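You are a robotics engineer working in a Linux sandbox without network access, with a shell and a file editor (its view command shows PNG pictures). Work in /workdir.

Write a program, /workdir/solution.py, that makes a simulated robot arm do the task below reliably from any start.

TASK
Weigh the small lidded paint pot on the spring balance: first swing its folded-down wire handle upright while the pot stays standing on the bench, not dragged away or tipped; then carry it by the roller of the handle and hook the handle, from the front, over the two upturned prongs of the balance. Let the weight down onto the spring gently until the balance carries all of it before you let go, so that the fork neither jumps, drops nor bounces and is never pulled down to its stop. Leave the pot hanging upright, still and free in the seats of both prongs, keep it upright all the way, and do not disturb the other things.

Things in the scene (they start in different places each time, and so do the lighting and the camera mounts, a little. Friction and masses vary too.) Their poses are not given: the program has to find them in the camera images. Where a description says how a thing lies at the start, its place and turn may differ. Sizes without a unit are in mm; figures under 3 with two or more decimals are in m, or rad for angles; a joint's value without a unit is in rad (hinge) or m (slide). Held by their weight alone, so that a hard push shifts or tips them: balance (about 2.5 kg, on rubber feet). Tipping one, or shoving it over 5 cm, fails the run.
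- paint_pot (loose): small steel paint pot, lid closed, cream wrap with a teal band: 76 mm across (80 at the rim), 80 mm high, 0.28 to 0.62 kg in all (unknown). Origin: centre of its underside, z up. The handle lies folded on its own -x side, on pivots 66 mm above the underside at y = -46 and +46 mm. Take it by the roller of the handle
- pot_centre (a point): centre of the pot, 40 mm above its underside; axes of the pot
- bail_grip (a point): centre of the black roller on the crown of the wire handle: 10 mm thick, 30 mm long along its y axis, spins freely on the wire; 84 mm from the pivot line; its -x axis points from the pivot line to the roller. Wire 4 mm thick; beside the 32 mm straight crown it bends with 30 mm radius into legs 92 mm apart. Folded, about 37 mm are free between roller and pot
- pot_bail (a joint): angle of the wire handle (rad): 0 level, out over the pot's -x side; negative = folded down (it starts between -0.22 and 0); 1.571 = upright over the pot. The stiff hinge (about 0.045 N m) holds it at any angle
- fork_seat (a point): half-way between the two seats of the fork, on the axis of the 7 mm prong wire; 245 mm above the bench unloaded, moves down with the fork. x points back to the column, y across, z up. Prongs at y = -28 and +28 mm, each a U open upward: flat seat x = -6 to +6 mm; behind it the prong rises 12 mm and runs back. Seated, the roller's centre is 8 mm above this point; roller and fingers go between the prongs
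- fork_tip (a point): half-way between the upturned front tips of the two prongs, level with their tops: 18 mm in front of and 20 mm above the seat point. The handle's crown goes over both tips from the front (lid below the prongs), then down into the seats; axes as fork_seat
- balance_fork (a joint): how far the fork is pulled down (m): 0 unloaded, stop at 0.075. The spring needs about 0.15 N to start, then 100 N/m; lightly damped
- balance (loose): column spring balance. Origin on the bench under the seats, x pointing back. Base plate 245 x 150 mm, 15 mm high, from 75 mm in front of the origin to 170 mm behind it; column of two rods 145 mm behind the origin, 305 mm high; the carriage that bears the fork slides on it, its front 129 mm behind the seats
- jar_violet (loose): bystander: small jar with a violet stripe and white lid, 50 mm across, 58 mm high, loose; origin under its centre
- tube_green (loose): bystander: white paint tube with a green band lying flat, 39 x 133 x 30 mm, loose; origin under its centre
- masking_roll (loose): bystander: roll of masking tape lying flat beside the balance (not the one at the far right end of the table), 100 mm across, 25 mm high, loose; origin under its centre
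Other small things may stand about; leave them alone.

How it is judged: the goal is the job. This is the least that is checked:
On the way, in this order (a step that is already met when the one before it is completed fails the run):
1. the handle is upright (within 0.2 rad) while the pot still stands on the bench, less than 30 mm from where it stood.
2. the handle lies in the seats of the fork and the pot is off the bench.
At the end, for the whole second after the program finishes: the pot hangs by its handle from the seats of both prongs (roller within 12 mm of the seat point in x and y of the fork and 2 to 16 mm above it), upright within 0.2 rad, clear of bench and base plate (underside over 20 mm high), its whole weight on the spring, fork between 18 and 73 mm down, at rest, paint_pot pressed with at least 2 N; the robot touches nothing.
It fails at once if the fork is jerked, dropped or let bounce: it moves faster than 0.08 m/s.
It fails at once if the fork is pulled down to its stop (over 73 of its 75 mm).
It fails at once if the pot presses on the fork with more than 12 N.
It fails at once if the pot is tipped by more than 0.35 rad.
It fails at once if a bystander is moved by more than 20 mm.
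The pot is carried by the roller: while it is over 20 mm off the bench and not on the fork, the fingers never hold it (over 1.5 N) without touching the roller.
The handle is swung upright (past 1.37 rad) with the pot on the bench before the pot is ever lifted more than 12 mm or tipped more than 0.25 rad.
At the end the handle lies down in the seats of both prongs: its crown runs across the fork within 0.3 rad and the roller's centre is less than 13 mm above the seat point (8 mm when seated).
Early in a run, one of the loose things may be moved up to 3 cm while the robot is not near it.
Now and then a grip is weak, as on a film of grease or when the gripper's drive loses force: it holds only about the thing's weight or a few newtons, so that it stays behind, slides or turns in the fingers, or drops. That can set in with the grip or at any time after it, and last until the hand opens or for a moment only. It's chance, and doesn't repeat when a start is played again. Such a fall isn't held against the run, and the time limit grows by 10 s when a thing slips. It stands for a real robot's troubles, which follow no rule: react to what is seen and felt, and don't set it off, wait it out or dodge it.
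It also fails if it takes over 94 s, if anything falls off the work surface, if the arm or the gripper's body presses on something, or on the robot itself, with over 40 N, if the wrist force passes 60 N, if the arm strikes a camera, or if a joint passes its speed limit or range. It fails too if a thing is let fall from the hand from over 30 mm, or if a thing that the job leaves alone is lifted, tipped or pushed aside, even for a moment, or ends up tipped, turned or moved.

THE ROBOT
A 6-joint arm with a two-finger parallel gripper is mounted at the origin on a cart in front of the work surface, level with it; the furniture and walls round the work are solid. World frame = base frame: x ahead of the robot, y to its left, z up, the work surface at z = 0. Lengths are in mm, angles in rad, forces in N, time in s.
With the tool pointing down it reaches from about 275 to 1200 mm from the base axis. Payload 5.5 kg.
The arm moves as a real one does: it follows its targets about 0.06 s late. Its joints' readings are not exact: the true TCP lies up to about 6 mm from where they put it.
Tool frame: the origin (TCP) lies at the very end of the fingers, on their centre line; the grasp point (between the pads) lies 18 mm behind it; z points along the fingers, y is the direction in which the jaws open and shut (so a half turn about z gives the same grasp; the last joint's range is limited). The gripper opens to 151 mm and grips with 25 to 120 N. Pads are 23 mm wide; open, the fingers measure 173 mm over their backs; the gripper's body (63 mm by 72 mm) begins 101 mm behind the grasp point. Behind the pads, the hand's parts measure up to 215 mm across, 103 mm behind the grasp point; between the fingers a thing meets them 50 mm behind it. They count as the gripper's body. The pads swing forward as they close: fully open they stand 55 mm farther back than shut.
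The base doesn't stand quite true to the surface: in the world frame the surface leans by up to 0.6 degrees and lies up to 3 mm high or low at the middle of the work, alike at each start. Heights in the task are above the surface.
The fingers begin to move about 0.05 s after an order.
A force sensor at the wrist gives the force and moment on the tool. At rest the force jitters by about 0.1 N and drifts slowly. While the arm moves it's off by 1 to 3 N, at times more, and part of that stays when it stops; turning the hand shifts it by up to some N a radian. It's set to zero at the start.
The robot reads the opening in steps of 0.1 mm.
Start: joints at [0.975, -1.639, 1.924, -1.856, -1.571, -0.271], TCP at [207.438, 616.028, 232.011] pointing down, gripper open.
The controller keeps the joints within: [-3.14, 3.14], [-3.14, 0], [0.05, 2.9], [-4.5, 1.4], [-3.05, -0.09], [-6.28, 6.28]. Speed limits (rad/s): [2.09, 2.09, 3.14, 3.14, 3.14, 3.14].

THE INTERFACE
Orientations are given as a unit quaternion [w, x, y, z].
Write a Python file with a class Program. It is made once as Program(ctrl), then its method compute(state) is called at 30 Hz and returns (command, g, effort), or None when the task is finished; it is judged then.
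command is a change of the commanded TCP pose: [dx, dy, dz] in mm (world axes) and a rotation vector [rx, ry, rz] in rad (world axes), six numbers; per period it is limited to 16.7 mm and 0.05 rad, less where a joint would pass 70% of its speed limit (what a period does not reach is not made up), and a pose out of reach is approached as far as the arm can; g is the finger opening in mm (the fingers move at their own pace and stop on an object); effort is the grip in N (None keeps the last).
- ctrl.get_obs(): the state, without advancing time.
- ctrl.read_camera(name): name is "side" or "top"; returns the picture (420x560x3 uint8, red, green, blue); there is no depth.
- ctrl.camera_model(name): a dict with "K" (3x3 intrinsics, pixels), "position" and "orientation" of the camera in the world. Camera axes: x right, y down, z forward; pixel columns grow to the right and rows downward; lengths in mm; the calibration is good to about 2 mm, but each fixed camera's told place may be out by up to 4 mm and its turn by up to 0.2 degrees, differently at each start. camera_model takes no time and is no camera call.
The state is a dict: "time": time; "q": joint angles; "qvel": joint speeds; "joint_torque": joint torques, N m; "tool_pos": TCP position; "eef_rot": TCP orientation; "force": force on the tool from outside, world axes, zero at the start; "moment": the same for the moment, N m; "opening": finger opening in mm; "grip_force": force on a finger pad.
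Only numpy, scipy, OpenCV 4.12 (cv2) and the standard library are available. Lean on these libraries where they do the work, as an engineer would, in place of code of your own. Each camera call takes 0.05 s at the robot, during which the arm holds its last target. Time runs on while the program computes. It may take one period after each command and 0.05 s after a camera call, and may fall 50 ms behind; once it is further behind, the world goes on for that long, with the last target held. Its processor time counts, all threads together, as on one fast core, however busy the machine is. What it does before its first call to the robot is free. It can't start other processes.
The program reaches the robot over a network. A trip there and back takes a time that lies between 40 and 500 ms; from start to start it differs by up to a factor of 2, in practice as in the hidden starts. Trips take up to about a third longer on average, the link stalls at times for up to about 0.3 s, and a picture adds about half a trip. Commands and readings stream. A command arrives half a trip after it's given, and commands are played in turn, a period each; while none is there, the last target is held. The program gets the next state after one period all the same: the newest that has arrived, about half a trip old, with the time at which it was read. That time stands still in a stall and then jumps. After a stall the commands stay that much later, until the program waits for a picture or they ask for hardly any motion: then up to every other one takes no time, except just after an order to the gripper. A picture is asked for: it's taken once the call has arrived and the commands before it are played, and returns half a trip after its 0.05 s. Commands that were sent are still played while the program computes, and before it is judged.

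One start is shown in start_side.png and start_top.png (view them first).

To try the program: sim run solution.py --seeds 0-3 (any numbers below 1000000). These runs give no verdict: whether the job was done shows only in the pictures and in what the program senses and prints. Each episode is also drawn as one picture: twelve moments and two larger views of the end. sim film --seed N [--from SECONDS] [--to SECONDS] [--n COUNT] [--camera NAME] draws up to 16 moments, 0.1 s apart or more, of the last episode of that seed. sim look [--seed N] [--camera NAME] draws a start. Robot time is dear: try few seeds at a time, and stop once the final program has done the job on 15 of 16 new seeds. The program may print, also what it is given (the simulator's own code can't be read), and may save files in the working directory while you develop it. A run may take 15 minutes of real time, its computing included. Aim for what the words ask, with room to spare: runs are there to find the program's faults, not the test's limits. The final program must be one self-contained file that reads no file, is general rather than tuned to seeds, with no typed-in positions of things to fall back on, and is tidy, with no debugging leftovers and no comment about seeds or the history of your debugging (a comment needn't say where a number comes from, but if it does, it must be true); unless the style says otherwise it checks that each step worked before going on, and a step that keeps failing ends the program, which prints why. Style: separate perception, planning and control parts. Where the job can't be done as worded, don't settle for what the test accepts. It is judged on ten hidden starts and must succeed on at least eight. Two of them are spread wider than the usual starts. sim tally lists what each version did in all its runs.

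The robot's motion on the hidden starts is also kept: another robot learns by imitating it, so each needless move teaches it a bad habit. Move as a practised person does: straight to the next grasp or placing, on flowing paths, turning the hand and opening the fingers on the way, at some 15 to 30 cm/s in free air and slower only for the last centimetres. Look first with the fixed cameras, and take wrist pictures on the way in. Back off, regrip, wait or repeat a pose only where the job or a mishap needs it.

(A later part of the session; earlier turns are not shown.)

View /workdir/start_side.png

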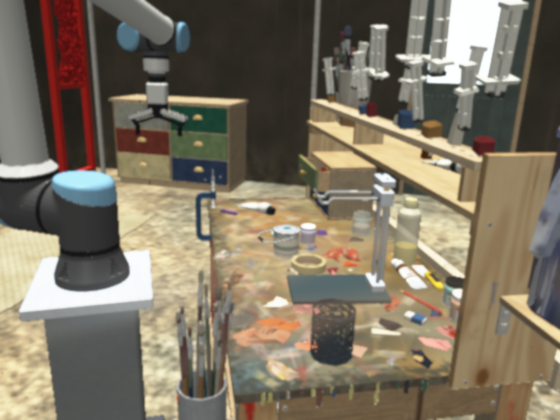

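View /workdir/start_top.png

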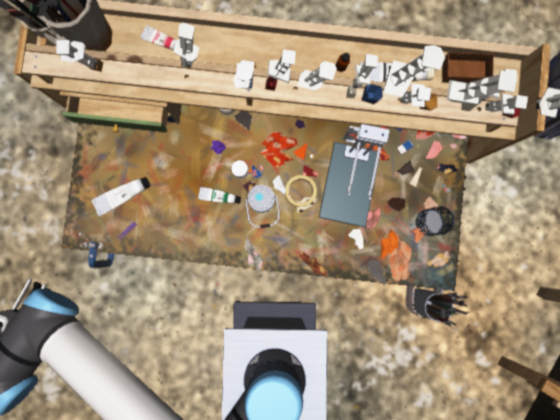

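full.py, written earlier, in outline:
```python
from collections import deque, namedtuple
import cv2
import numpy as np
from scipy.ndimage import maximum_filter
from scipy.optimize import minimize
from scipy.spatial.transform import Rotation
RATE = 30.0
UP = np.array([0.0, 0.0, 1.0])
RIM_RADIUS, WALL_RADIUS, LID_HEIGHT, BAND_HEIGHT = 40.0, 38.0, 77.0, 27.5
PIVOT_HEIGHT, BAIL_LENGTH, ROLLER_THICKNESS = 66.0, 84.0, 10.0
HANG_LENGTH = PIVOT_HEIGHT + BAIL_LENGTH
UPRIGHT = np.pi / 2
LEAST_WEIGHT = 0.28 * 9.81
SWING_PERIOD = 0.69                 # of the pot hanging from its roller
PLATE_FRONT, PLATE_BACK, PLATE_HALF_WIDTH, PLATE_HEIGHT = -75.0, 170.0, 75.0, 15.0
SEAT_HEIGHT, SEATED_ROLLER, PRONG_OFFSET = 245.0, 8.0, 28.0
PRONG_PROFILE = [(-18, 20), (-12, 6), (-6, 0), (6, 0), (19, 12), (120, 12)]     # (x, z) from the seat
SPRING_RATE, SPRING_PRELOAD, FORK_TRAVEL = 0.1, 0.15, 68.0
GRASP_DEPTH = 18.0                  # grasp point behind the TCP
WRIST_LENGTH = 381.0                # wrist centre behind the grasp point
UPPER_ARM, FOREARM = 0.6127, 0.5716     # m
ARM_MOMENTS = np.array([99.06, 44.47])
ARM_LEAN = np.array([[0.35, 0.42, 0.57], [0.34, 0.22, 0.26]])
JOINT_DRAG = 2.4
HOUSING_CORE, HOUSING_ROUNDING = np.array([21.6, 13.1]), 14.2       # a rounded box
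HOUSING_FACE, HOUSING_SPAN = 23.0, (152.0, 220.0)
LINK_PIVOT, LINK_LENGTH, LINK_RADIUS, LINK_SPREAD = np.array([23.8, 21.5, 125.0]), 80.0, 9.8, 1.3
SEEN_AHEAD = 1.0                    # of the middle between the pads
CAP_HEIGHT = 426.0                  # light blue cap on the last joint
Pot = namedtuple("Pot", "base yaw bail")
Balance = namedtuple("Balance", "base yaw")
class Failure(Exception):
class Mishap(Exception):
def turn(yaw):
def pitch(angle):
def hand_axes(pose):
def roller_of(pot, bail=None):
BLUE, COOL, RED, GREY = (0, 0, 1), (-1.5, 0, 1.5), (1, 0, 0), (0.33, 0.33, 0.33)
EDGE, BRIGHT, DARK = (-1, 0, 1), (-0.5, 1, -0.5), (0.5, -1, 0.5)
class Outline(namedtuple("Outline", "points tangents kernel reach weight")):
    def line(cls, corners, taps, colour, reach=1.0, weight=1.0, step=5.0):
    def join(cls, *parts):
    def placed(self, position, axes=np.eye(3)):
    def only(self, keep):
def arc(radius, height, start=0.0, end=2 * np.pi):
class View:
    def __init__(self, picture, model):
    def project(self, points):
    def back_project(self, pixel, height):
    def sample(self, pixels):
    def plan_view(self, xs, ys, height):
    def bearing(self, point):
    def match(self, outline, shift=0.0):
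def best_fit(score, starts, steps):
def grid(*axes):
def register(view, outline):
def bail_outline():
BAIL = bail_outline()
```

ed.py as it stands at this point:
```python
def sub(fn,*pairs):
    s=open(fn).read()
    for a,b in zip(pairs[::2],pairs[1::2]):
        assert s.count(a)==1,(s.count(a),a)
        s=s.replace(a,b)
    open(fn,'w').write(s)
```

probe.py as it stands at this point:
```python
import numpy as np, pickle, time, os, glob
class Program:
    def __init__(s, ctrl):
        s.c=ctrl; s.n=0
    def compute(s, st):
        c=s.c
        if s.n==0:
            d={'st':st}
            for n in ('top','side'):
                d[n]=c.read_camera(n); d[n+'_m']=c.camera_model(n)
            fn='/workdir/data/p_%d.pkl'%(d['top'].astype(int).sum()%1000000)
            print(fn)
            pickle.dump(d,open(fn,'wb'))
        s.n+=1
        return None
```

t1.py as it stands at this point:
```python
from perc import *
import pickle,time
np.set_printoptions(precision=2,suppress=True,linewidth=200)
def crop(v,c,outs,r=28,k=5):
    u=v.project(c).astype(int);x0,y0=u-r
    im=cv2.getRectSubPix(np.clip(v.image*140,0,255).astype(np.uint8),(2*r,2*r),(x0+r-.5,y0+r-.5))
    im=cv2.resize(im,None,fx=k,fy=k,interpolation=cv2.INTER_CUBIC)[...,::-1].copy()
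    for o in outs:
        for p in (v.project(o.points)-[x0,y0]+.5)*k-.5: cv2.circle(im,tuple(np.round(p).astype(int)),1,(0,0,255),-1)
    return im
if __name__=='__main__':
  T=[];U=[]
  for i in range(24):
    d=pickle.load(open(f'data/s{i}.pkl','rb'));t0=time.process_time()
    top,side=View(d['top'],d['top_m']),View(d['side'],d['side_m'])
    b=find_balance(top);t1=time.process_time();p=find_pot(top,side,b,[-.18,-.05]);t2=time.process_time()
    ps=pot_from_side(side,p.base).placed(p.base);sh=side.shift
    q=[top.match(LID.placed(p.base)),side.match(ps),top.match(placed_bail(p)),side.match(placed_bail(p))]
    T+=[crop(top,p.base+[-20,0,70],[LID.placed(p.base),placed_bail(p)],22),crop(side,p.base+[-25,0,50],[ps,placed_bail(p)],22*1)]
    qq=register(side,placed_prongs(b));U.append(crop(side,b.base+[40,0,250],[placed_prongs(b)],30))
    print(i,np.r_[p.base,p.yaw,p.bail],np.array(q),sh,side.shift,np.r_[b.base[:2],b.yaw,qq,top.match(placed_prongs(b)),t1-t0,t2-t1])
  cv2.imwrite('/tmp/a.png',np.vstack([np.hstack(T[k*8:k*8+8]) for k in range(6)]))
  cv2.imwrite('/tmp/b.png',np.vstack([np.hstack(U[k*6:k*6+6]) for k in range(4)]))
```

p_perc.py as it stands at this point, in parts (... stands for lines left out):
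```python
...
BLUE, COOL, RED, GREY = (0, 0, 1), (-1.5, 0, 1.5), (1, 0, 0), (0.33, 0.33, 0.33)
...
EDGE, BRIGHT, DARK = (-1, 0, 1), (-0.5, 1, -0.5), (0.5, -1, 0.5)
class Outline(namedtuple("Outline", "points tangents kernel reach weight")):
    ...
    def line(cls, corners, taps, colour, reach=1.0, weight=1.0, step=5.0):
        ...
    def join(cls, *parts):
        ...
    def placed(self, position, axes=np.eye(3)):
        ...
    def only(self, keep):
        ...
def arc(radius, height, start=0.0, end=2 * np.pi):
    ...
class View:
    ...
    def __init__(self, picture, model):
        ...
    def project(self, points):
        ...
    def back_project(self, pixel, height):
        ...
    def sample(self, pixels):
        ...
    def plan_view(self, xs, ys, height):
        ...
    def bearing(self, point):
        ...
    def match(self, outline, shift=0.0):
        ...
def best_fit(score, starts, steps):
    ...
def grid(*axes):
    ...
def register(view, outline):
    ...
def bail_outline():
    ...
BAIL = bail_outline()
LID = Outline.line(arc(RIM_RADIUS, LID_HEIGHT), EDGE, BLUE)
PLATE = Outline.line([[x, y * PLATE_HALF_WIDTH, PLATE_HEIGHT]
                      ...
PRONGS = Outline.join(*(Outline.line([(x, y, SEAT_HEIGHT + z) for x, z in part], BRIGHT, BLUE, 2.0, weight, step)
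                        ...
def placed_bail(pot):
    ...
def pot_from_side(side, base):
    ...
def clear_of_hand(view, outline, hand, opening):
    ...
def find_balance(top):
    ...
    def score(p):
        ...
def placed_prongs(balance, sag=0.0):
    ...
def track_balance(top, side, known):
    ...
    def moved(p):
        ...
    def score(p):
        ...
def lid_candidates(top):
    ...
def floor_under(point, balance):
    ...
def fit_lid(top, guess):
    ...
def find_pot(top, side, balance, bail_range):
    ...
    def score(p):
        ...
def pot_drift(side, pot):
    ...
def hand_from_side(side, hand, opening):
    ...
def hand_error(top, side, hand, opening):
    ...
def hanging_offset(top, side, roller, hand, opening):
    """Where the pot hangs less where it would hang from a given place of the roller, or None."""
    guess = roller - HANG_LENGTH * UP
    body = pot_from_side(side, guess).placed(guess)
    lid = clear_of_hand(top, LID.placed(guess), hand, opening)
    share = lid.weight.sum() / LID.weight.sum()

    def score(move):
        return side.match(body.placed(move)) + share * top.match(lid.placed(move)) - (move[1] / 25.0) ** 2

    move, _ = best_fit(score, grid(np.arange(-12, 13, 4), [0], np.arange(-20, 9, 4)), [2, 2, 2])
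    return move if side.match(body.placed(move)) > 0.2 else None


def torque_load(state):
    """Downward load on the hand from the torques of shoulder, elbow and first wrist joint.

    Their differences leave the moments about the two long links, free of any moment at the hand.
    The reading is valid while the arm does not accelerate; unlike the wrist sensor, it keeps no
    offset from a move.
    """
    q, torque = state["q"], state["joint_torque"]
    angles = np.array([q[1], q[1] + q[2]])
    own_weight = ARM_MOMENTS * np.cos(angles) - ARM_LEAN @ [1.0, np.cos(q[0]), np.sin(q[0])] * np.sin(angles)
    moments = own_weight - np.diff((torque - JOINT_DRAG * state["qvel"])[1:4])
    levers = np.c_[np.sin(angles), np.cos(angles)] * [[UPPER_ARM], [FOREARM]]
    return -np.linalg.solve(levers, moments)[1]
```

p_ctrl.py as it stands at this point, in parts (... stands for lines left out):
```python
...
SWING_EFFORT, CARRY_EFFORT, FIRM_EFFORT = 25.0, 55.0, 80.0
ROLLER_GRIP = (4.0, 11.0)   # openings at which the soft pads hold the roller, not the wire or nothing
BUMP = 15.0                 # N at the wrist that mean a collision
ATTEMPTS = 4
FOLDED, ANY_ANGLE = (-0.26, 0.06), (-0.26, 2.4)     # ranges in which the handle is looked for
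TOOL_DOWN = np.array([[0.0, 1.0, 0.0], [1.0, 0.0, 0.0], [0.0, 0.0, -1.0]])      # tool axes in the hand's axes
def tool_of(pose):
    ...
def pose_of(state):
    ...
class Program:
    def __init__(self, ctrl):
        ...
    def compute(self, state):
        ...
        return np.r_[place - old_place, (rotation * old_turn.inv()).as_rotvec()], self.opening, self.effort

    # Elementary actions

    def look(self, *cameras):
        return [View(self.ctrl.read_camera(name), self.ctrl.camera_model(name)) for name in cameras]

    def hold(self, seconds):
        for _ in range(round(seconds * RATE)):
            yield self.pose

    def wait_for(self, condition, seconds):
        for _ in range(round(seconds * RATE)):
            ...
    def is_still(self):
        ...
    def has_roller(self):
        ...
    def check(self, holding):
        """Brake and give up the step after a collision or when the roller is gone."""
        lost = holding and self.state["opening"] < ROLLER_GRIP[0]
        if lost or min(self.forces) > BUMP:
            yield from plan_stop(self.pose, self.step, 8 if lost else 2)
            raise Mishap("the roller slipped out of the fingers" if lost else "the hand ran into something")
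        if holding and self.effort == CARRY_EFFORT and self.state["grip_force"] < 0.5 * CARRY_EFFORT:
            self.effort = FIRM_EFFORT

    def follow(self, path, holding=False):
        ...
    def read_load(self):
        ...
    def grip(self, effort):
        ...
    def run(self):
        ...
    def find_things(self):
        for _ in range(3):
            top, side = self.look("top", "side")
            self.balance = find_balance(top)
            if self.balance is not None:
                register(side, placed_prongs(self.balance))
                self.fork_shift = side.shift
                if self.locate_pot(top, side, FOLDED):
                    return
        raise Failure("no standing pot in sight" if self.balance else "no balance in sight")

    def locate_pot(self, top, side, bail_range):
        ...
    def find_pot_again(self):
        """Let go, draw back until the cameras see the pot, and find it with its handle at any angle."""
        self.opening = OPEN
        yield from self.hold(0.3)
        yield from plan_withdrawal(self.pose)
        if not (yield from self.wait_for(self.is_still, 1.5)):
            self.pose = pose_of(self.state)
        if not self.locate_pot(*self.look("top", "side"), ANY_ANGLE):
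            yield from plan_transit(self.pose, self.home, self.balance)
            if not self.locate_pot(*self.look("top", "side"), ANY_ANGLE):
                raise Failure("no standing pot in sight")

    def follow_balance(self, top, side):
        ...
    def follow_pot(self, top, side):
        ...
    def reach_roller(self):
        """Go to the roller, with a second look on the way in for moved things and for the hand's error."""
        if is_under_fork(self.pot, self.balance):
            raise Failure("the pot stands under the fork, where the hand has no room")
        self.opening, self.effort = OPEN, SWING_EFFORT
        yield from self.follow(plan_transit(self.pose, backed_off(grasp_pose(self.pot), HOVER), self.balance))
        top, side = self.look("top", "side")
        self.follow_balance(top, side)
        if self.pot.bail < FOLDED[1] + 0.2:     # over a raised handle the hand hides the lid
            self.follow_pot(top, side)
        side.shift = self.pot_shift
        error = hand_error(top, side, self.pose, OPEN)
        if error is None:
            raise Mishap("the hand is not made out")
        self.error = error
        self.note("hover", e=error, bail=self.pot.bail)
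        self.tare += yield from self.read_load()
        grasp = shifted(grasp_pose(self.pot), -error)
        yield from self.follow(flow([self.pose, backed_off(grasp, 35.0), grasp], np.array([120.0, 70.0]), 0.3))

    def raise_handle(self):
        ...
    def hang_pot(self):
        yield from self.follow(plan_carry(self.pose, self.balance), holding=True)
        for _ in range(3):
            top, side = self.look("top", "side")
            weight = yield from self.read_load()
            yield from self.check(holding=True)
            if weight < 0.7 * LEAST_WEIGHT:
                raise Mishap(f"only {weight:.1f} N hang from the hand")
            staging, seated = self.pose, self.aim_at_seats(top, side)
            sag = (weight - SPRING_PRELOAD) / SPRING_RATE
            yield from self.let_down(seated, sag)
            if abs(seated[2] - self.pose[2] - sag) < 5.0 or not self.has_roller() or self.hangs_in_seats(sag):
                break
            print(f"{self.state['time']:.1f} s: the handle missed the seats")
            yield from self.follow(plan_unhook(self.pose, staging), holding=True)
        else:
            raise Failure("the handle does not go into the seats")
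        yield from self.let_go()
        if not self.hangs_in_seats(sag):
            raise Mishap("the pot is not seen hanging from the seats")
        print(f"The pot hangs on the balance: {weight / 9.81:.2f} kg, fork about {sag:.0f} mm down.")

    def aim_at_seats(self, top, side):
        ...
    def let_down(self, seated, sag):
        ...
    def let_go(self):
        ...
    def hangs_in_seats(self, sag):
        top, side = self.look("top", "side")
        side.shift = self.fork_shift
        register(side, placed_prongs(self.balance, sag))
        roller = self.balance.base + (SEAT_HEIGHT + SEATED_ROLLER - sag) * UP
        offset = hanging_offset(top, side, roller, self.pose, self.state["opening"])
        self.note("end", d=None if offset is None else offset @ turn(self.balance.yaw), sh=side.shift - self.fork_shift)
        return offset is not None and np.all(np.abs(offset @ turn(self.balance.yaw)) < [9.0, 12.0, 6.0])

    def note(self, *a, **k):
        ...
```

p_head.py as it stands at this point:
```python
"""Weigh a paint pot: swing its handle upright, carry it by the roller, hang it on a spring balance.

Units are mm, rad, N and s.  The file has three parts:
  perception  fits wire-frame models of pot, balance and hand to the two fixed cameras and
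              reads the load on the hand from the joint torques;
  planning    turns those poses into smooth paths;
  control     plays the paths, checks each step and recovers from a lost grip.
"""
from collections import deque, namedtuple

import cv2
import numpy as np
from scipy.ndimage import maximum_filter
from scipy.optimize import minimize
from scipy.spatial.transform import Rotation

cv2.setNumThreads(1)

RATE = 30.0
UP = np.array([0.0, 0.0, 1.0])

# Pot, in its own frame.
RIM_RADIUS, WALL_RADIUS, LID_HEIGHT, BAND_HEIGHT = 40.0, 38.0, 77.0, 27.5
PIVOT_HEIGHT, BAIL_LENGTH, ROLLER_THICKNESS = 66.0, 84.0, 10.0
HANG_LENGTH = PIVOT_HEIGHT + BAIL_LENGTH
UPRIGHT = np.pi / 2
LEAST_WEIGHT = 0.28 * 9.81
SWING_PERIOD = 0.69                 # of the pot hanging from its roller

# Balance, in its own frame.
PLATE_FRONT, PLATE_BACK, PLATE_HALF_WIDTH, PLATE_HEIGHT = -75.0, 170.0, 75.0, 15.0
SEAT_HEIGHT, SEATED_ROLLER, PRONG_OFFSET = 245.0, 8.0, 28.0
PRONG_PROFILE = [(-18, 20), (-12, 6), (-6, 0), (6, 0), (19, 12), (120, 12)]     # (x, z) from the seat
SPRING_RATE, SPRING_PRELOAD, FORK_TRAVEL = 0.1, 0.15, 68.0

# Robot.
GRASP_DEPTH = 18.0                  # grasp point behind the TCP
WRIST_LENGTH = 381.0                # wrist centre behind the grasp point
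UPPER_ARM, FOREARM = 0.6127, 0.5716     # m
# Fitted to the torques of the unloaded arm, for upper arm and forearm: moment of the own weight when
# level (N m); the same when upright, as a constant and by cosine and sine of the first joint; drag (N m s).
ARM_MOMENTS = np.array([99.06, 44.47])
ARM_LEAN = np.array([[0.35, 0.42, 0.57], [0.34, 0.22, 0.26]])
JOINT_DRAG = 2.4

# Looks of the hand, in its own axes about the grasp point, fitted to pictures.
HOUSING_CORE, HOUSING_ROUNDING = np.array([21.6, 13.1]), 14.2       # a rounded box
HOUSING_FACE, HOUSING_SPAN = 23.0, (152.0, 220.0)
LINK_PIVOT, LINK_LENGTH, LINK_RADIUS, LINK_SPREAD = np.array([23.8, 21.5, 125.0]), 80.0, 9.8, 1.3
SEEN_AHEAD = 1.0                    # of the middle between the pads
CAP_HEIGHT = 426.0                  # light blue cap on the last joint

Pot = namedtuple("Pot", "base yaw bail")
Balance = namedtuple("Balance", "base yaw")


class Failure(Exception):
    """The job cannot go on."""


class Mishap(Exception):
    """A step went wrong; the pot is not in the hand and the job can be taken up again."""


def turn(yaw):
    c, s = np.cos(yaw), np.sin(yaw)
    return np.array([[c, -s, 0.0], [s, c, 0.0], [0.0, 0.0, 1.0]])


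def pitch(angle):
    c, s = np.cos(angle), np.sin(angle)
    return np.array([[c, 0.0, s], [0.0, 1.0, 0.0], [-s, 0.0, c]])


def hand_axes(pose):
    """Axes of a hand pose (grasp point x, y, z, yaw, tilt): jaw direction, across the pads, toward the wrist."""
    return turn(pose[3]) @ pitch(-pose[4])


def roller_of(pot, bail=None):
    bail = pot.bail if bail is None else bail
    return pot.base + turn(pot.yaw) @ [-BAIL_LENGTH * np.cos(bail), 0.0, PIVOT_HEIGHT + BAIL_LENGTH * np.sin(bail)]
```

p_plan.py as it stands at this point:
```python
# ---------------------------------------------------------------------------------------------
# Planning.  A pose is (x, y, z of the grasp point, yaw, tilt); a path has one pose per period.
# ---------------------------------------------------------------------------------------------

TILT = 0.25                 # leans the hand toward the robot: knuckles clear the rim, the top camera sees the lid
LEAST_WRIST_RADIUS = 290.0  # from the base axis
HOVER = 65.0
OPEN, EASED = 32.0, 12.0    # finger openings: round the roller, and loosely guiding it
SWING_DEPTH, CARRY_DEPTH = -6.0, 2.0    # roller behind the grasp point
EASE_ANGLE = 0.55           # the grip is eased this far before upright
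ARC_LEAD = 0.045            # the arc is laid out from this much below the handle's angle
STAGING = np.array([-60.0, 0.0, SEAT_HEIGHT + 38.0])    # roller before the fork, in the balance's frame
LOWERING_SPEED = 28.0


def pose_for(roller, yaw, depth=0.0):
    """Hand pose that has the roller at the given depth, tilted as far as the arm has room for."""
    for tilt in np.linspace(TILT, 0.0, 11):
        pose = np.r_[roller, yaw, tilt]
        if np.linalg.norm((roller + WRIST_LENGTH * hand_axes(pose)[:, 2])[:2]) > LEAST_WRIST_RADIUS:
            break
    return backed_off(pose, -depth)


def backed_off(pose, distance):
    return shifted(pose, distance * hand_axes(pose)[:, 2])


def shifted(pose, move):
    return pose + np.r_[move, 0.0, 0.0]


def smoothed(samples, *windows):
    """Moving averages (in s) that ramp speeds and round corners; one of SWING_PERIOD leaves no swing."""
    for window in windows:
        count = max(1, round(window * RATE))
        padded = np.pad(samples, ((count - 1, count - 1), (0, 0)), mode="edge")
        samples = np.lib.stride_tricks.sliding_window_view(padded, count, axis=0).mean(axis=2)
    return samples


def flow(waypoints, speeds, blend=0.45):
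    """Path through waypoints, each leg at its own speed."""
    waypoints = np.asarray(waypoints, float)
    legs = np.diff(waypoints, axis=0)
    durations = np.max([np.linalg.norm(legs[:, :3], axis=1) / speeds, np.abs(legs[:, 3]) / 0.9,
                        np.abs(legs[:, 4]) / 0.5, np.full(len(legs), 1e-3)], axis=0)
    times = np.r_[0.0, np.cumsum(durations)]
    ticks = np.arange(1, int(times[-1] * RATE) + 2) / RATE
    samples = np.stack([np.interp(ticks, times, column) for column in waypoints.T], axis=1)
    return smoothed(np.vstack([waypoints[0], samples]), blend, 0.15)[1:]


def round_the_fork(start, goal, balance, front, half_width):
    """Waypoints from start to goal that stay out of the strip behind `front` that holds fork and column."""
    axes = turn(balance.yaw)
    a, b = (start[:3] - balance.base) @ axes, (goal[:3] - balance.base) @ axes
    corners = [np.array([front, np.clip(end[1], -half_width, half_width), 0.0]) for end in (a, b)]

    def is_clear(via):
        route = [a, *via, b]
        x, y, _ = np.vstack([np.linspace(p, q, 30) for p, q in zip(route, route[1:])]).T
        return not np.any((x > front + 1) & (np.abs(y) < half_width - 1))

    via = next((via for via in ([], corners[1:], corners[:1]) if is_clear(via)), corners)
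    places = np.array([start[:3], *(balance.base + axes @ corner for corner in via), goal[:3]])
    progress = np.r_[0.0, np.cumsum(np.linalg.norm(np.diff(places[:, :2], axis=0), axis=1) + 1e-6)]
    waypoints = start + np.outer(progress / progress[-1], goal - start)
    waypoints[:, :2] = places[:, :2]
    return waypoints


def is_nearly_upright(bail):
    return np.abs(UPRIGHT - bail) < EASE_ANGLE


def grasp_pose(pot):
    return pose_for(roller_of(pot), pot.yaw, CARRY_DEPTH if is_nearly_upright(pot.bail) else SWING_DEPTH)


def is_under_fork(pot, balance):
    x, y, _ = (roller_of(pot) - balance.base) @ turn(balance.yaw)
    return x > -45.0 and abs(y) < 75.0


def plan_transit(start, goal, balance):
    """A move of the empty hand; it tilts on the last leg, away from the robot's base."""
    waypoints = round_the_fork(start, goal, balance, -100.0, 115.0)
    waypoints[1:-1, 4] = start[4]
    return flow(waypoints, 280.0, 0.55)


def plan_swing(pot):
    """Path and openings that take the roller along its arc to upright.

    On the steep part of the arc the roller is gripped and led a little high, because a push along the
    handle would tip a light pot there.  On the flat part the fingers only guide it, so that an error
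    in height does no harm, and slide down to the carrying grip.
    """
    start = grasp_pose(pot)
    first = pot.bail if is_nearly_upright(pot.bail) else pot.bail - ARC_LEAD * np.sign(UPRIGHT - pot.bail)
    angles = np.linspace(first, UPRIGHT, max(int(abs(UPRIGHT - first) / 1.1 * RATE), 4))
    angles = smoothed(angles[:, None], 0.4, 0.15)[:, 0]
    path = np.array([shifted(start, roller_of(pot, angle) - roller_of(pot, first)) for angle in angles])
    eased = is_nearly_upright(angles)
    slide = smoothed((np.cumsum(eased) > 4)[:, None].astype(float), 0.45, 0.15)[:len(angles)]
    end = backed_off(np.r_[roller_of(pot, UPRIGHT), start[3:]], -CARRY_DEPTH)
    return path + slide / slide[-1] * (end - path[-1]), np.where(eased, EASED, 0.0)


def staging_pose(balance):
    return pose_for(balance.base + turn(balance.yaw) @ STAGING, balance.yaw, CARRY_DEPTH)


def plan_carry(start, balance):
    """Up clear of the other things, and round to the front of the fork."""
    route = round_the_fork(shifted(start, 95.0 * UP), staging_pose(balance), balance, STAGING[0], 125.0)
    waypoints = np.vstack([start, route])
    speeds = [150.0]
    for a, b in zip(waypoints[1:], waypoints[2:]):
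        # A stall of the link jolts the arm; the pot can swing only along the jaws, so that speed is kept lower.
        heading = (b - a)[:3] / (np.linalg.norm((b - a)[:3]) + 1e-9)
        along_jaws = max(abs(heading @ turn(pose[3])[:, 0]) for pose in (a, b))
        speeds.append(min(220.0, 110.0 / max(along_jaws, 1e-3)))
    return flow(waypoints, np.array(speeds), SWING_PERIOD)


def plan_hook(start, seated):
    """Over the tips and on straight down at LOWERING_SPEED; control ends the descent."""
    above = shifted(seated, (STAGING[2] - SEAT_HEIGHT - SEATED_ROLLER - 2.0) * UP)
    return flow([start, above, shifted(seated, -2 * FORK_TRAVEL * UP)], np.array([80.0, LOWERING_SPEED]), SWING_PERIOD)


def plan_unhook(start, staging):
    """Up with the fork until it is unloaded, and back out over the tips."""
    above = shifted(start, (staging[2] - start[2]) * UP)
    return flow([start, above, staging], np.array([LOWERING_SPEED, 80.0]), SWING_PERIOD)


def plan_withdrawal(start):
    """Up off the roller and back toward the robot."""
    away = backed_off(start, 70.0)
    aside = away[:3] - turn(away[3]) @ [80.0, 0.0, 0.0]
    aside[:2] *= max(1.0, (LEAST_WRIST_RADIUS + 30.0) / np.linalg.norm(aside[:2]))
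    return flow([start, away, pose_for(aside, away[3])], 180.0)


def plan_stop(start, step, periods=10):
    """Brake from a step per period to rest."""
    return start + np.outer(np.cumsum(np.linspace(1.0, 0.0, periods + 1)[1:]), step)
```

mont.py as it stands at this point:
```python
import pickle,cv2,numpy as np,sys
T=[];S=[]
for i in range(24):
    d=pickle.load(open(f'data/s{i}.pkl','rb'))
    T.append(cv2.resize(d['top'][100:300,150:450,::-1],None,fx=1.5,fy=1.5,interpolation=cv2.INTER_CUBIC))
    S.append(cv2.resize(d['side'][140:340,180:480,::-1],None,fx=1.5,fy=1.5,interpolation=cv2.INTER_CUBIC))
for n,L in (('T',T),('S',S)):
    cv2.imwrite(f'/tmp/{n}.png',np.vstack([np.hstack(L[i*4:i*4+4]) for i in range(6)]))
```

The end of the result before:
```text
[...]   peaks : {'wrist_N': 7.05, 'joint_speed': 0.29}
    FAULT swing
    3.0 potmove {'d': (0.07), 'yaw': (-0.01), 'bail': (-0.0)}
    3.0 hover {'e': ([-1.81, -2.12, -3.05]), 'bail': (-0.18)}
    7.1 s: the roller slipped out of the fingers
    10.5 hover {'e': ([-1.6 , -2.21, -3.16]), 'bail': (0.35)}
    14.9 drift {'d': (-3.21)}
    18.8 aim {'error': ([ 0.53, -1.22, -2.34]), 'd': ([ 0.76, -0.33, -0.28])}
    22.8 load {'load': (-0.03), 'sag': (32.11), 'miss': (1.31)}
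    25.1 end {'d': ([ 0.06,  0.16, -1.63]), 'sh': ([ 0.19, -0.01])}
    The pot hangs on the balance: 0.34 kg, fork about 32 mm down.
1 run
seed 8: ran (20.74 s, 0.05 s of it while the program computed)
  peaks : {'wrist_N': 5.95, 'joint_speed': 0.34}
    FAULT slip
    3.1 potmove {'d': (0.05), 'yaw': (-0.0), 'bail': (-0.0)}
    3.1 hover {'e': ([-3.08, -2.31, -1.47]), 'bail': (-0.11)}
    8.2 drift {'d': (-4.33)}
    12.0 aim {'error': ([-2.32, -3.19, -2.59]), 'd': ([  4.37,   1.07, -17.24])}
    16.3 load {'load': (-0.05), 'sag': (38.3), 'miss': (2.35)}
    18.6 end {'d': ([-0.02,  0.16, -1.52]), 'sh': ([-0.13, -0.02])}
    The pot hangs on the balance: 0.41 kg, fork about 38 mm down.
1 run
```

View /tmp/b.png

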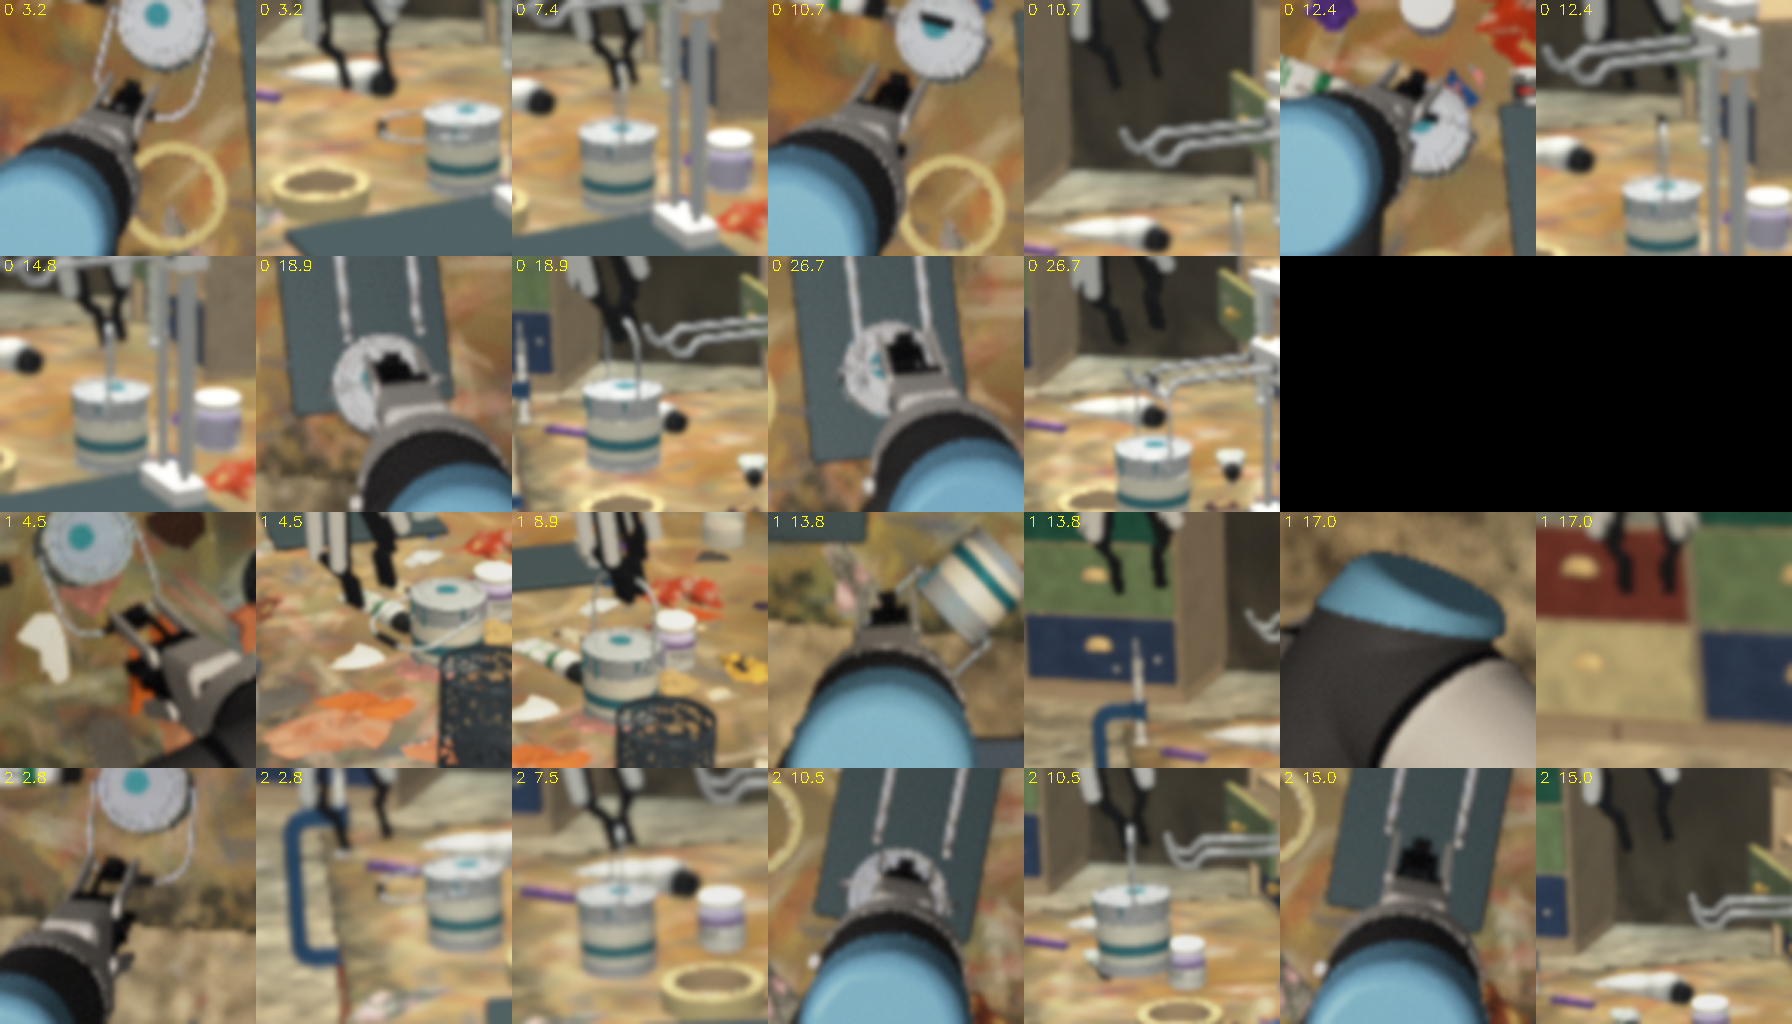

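```bash
cd /workdir; cat > t8.py <<'E'
import sys,pickle;from full import *
for s in range(27):
    d=pickle.load(open(f'data/r{s}.pkl','rb'));S=[k['sag'] for _,n,k in d['notes'] if n=='load']
    if not S: continue
    p=d['pics'][-1];top,side=[View(*x) for x in p['raw']];b=Balance(*p['bal']);s0=View(*d['pics'][0]['raw'][1]);register(s0,placed_prongs(b));side.shift=s0.shift
    q=register(side,placed_prongs(b,S[-1]));r=b.base+(253-S[-1])*UP;o=hanging_offset(top,side,r,p['pose'],32);g=r-150*UP
    print(s,'%.2f %.2f'%(q,side.match(pot_from_side(side,g).placed(g+o))),end=' | ')
d=pickle.load(open(f'data/r2.pkl','rb'));cv2.imwrite('/tmp/b.png',cv2.resize(d['pics'][-1]['raw'][1][0][140:340,180:480,::-1],None,fx=3,fy=3))
E
python3 t8.py
```

View /tmp/b.png

```text
0 0.44 0.90 | 2 0.06 0.23 | 3 0.68 0.77 | 4 0.59 0.86 | 5 0.70 0.84 | 6 0.74 0.91 | 7 0.68 0.83 | 8 0.64 0.83 | 9 0.65 0.85 | 10 0.54 0.69 | 11 0.53 0.79 | 12 0.65 0.85 | 13 0.66 0.84 | 14 0.67 0.81 | 15 0.74 0.84 | 16 0.76 0.85 | 17 0.62 0.78 | 18 0.51 0.82 | 19 0.67 0.81 | 20 0.77 0.71 | 21 0.65 0.74 | 22 0.68 0.84 | 23 0.35 0.89 | 24 0.61 0.81 | 25 0.63 0.81 | 26 0.57 0.86 |
```

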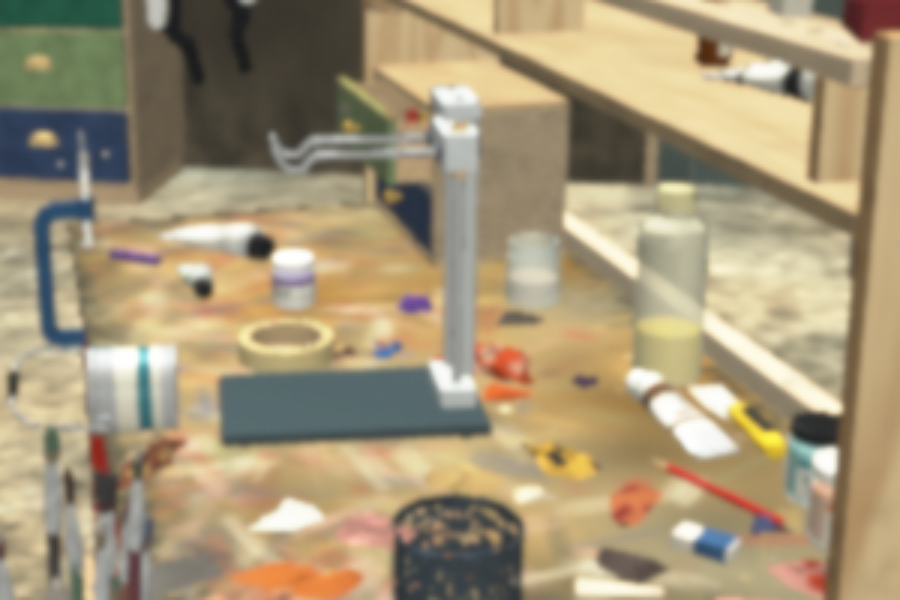

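```bash
cd /workdir; python3 - <<'E'
from ed import sub
sub('p_perc.py',"return move if side.match(body.placed(move)) > 0.2 else None","return move if side.match(body.placed(move)) > 0.42 else None")
sub('p_ctrl.py',"        register(side, placed_prongs(self.balance, sag))\n","",", sh=side.shift - self.fork_shift","",
'''            raise Mishap("the roller slipped out of the fingers" if lost''','''            if self.effort > SWING_EFFORT and self.has_roller():
                raise Failure("the carried pot ran into something")
            raise Mishap("the roller slipped out of the fingers" if lost''',
'''        if not (yield from self.wait_for(self.is_still, 1.5)):
            self.pose = pose_of(self.state)
        if not self.locate_pot(*self.look("top", "side"), ANY_ANGLE):
''','''        if not self.locate_pot(*(yield from self.look_after_move()), ANY_ANGLE):
''','''            if not self.locate_pot(*self.look("top", "side"), ANY_ANGLE):''','''            if not self.locate_pot(*(yield from self.look_after_move()), ANY_ANGLE):''',
'''self.balance))
        top, side = self.look("top", "side")
''','''self.balance))
        top, side = yield from self.look_after_move()
''','''            top, side = self.look("top", "side")
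            weight''','''            top, side = yield from self.look_after_move()
            weight''',
'''    def hold(self''','''    def look_after_move(self):
        """Both pictures. If the arm fell short of the move, planning goes on from where it is."""
        views = self.look("top", "side")
        yield self.pose
        if not (yield from self.wait_for(self.is_still, 1.0)):
            self.note("resync")
            self.pose = pose_of(self.state)
        return views

    def hold(self''')
sub('p_head.py',"UPPER_ARM, FOREARM = 0.6127, 0.5716     # m\n","UPPER_ARM, FOREARM = 612.7, 571.6\nSHOULDER_HEIGHT, WRIST_SIDEWAYS, WRIST_FORWARD = 181.0, 174.0, 120.0\n")
sub('p_perc.py',"[[UPPER_ARM], [FOREARM]]","[[UPPER_ARM], [FOREARM]] / 1000.0")
s=open('p_plan.py').read()
a=s.index("def pose_for");b=s.index("def backed_off")
s=s[:a]+'''def wrist_of(pose):
    return pose[:3] + WRIST_LENGTH * hand_axes(pose)[:, 2]


def base_and_shoulder(pose):
    """The angles of the two slowest joints, near enough to time a path by."""
    x, y, z = wrist_of(pose)
    out = np.sqrt(max(x * x + y * y - WRIST_SIDEWAYS ** 2, 1.0))
    forward, up = out - WRIST_FORWARD * np.cos(pose[4]), z - SHOULDER_HEIGHT - WRIST_FORWARD * np.sin(pose[4])
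    span = np.hypot(forward, up)
    fold = np.arccos(np.clip((UPPER_ARM ** 2 + span ** 2 - FOREARM ** 2) / (2 * UPPER_ARM * span), -1.0, 1.0))
    return np.arctan2(y, x) - np.arctan2(WRIST_SIDEWAYS, out), np.arctan2(up, forward) + fold


def with_room(pose):
    """The pose, tilted no further than keeps the wrist away from the robot's base."""
    for tilt in np.linspace(pose[4], 0.0, 26):
        pose = np.r_[pose[:4], tilt]
        if np.linalg.norm(wrist_of(pose)[:2]) > LEAST_WRIST_RADIUS:
            break
    return pose


def pose_for(roller, yaw, depth=0.0):
    """Hand pose that has the roller at the given depth."""
    return backed_off(with_room(np.r_[roller, yaw, TILT]), -depth)


'''+s[b:]
a=s.index("def flow");b=s.index("def round_the_fork")
s=s[:a]+'''def flow(waypoints, speeds, blend=0.45):
    """Path through waypoints, each leg at its own speed unless the turning of hand or joints holds it back."""
    pieces = 12
    poses = np.vstack([np.linspace(a, b, pieces, endpoint=False) for a, b in zip(waypoints, waypoints[1:])]
                      + [waypoints[-1]])
    moves = np.abs(np.diff(poses, axis=0))
    joint_moves = np.abs(np.diff([base_and_shoulder(pose) for pose in poses], axis=0))
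    speeds = np.repeat(np.broadcast_to(speeds, len(waypoints) - 1), pieces)
    durations = np.max([np.linalg.norm(moves[:, :3], axis=1) / speeds, moves[:, 3] / 0.9, moves[:, 4] / 0.5,
                        joint_moves.max(axis=1) / 1.05], axis=0)
    times = np.r_[0.0, np.cumsum(durations + 1e-5)]
    ticks = np.arange(int(times[-1] * RATE) + 2) / RATE
    samples = np.stack([np.interp(ticks, times, column) for column in poses.T], axis=1)
    return smoothed(samples, blend, 0.15)[1:]


'''+s[b:]
a=s.index("def plan_transit");b=s.index("def plan_swing")
s=s[:a]+'''def plan_transit(start, goal, balance):
    """A move of the empty hand, bowed out round the robot's base and tilting on its last part."""
    route = round_the_fork(start, goal, balance, -100.0, 115.0)
    poses = np.vstack([np.linspace(a, b, 6)[1:] for a, b in zip(route, route[1:])])
    to_go = np.linalg.norm(poses[:, :3] - goal[:3], axis=1)
    poses[:, 4] = np.interp(to_go / (np.linalg.norm(goal[:3] - start[:3]) + 1e-6), [0.0, 0.4], [goal[4], start[4]])
    poses[:-1, :2] *= np.maximum(1.0, (LEAST_WRIST_RADIUS + 15.0) / np.linalg.norm(poses[:-1, :2], axis=1))[:, None]
    return flow([start, *map(with_room, poses[:-1]), goal], 280.0, 0.55)


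'''+s[b:]
open('p_plan.py','w').write(s)
E
cat p_head.py p_perc.py p_plan.py p_ctrl.py > full.py
cat > t9.py <<'E'
from full import *
import time
rng=np.random.default_rng(0);home=np.array([207.4,616,250,-.325,0]);R=[]
def clear(path,b,box):
    out=1e9
    pr=np.array([(x,y,z) for x in np.arange(-18,171,12.) for y in(-28,28) for z in (245,262)]+[(145,y,z) for y in (-45,0,45,75) for z in range(20,306,20)],float)@turn(b.yaw).T+b.base
    for p in path[::2]:
        for ax,c,h in box(p):
            d=np.maximum(np.abs((pr-p[:3])@ax-c)-h,0);out=min(out,np.linalg.norm(d,axis=1).min()-3.5)
    return out
hand=lambda w:lambda p:[(hand_axes(p),[0,0,0],[w/2+11,12,18]),(hand_axes(p),[0,0,70],[w/2+35,25,38]),(hand_axes(p),[0,0,190],[38,32,80])]
pot=lambda p:hand(7)(p)+[(turn(p[3]),[0,0,-42],[5,48,44]),(turn(p[3]),[0,0,-110],[40,40,40])]
for i in range(250):
    sg=rng.choice([-1,1]);b=Balance(np.array([rng.uniform(435,610),sg*rng.uniform(0,300),0]),rng.uniform(-.42,.4))
    p=Pot(np.array([rng.uniform(410,650),-sg*rng.uniform(30,350),0]),rng.uniform(-1.2,.8),rng.uniform(-.22,0))
    if min(abs(((q-b.base)@turn(b.yaw))[1]) for q in (p.base,roller_of(p)))<130: continue
    t0=time.process_time();g=grasp_pose(p);T=plan_transit(home,backed_off(g,HOVER),b);t0=time.process_time()-t0;S,_=plan_swing(p);C=plan_carry(S[-1],b)
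    rate=lambda P:np.abs(np.diff([base_and_shoulder(x) for x in P],axis=0)).max()*30
    wr=lambda P:min(np.linalg.norm(wrist_of(x)[:2]) for x in P)
    R.append([clear(T,b,hand(32)),clear(S,b,hand(10)),clear(C,b,pot),rate(T),rate(S),rate(C),wr(T),wr(S),wr(C),g[4],C[-1,4],len(T)/30,len(C)/30,t0])
R=np.array(R);np.set_printoptions(precision=2,suppress=True,linewidth=200);print(len(R));print(np.percentile(R,[0,3,50,97,100],axis=0))
E
python3 t9.py
```

```text
229
[[ 20.14  20.14  12.55   0.43   0.11   0.17 272.83 287.66 273.35   0.13   0.25   1.77   2.1    0.  ]
 [ 37.34  54.13  18.51   0.44   0.13   0.25 280.15 291.14 288.16   0.25   0.25   1.89   2.43   0.  ]
 [167.97 261.34  19.64   0.73   0.18   0.55 381.31 452.85 368.42   0.25   0.25   2.93   3.53   0.  ]
 [501.88 483.7   23.92   1.07   0.27   0.84 586.98 607.17 448.44   0.25   0.25   4.2    5.34   0.  ]
 [581.15 545.4   25.     1.09   0.28   1.13 638.81 709.46 466.42   0.25   0.25   4.27   6.57   0.  ]]
```

```bash
cd /workdir; python3 - <<'E'
from ed import sub
sub('p_ctrl.py',"        yield from self.follow(plan_carry(self.pose, self.balance), holding=True)\n","        carry = plan_carry(shifted(self.pose, self.error), self.balance)\n        yield from self.follow(shifted(carry, -self.error), holding=True)\n")
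E
cat p_head.py p_perc.py p_plan.py p_ctrl.py > full.py
sim run probe.py --seeds 100-147 > log.txt; grep -E "^seed|pkl" log.txt | paste - - | while read a s b c d f; do mv $f data/s${s%:}.pkl; done
cat > t10.py <<'E'
from full import *
import pickle
from t1 import crop
R=[];T=[]
for i in range(100,148):
    d=pickle.load(open(f'data/s{i}.pkl','rb'));top,side=View(d['top'],d['top_m']),View(d['side'],d['side_m'])
    b=find_balance(top);qf=register(side,placed_prongs(b));fs=side.shift;p=find_pot(top,side,b,FOLDED)
    if p is None: print(i,'none');continue
    ps=pot_from_side(side,p.base).placed(p.base);bl=placed_bail(p)
    R.append([*b.base[:2],b.yaw,*p.base[:2],p.yaw,p.bail,(top.match(PLATE.placed(b.base,turn(b.yaw)))+top.match(placed_prongs(b)))/2,qf,top.match(LID.placed(p.base)),side.match(ps),top.match(bl),side.match(bl),*fs,*side.shift,abs(((p.base-b.base)@turn(b.yaw))[1])])
    T.append(cv2.resize(crop(side,p.base+[-30,0,50],[ps,bl],int(42000/np.linalg.norm(p.base-side.position)),5),(230,230)))
np.set_printoptions(precision=2,suppress=True,linewidth=200);print(np.percentile(R,[0,5,50,95,100],axis=0))
while len(T)%8:T.append(T[0]*0)
cv2.imwrite('/tmp/b.png',np.vstack([np.hstack(T[i:i+8]) for i in range(0,len(T),8)]))
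E
python3 t10.py
```

View /tmp/b.png

```text
[[ 429.98 -323.08   -0.25  450.78 -311.37   -0.71   -0.22    0.65    0.46    0.65    0.64    0.59    0.36   -3.75   -2.88   -3.29   -2.32  220.71]
 [ 449.42 -285.     -0.19  459.48 -257.23   -0.47   -0.19    0.67    0.52    0.71    0.68    0.66    0.43   -3.03   -2.01   -2.86   -2.02  260.55]
 [ 493.78 -115.37    0.02  524.59  117.22   -0.     -0.11    0.78    0.73    0.87    0.83    0.78    0.57   -0.56   -0.13    0.09    0.08  312.4 ]
 [ 550.67  184.08    0.22  609.09  228.46    0.53    0.      0.86    0.81    0.92    0.92    0.85    0.66    1.6     1.47    2.67    1.87  464.98]
 [ 575.71  189.6     0.23  637.64  247.75    0.7     0.02    0.88    0.83    0.93    0.94    0.87    0.68    3.05    2.36    3.01    2.4   502.07]]
```

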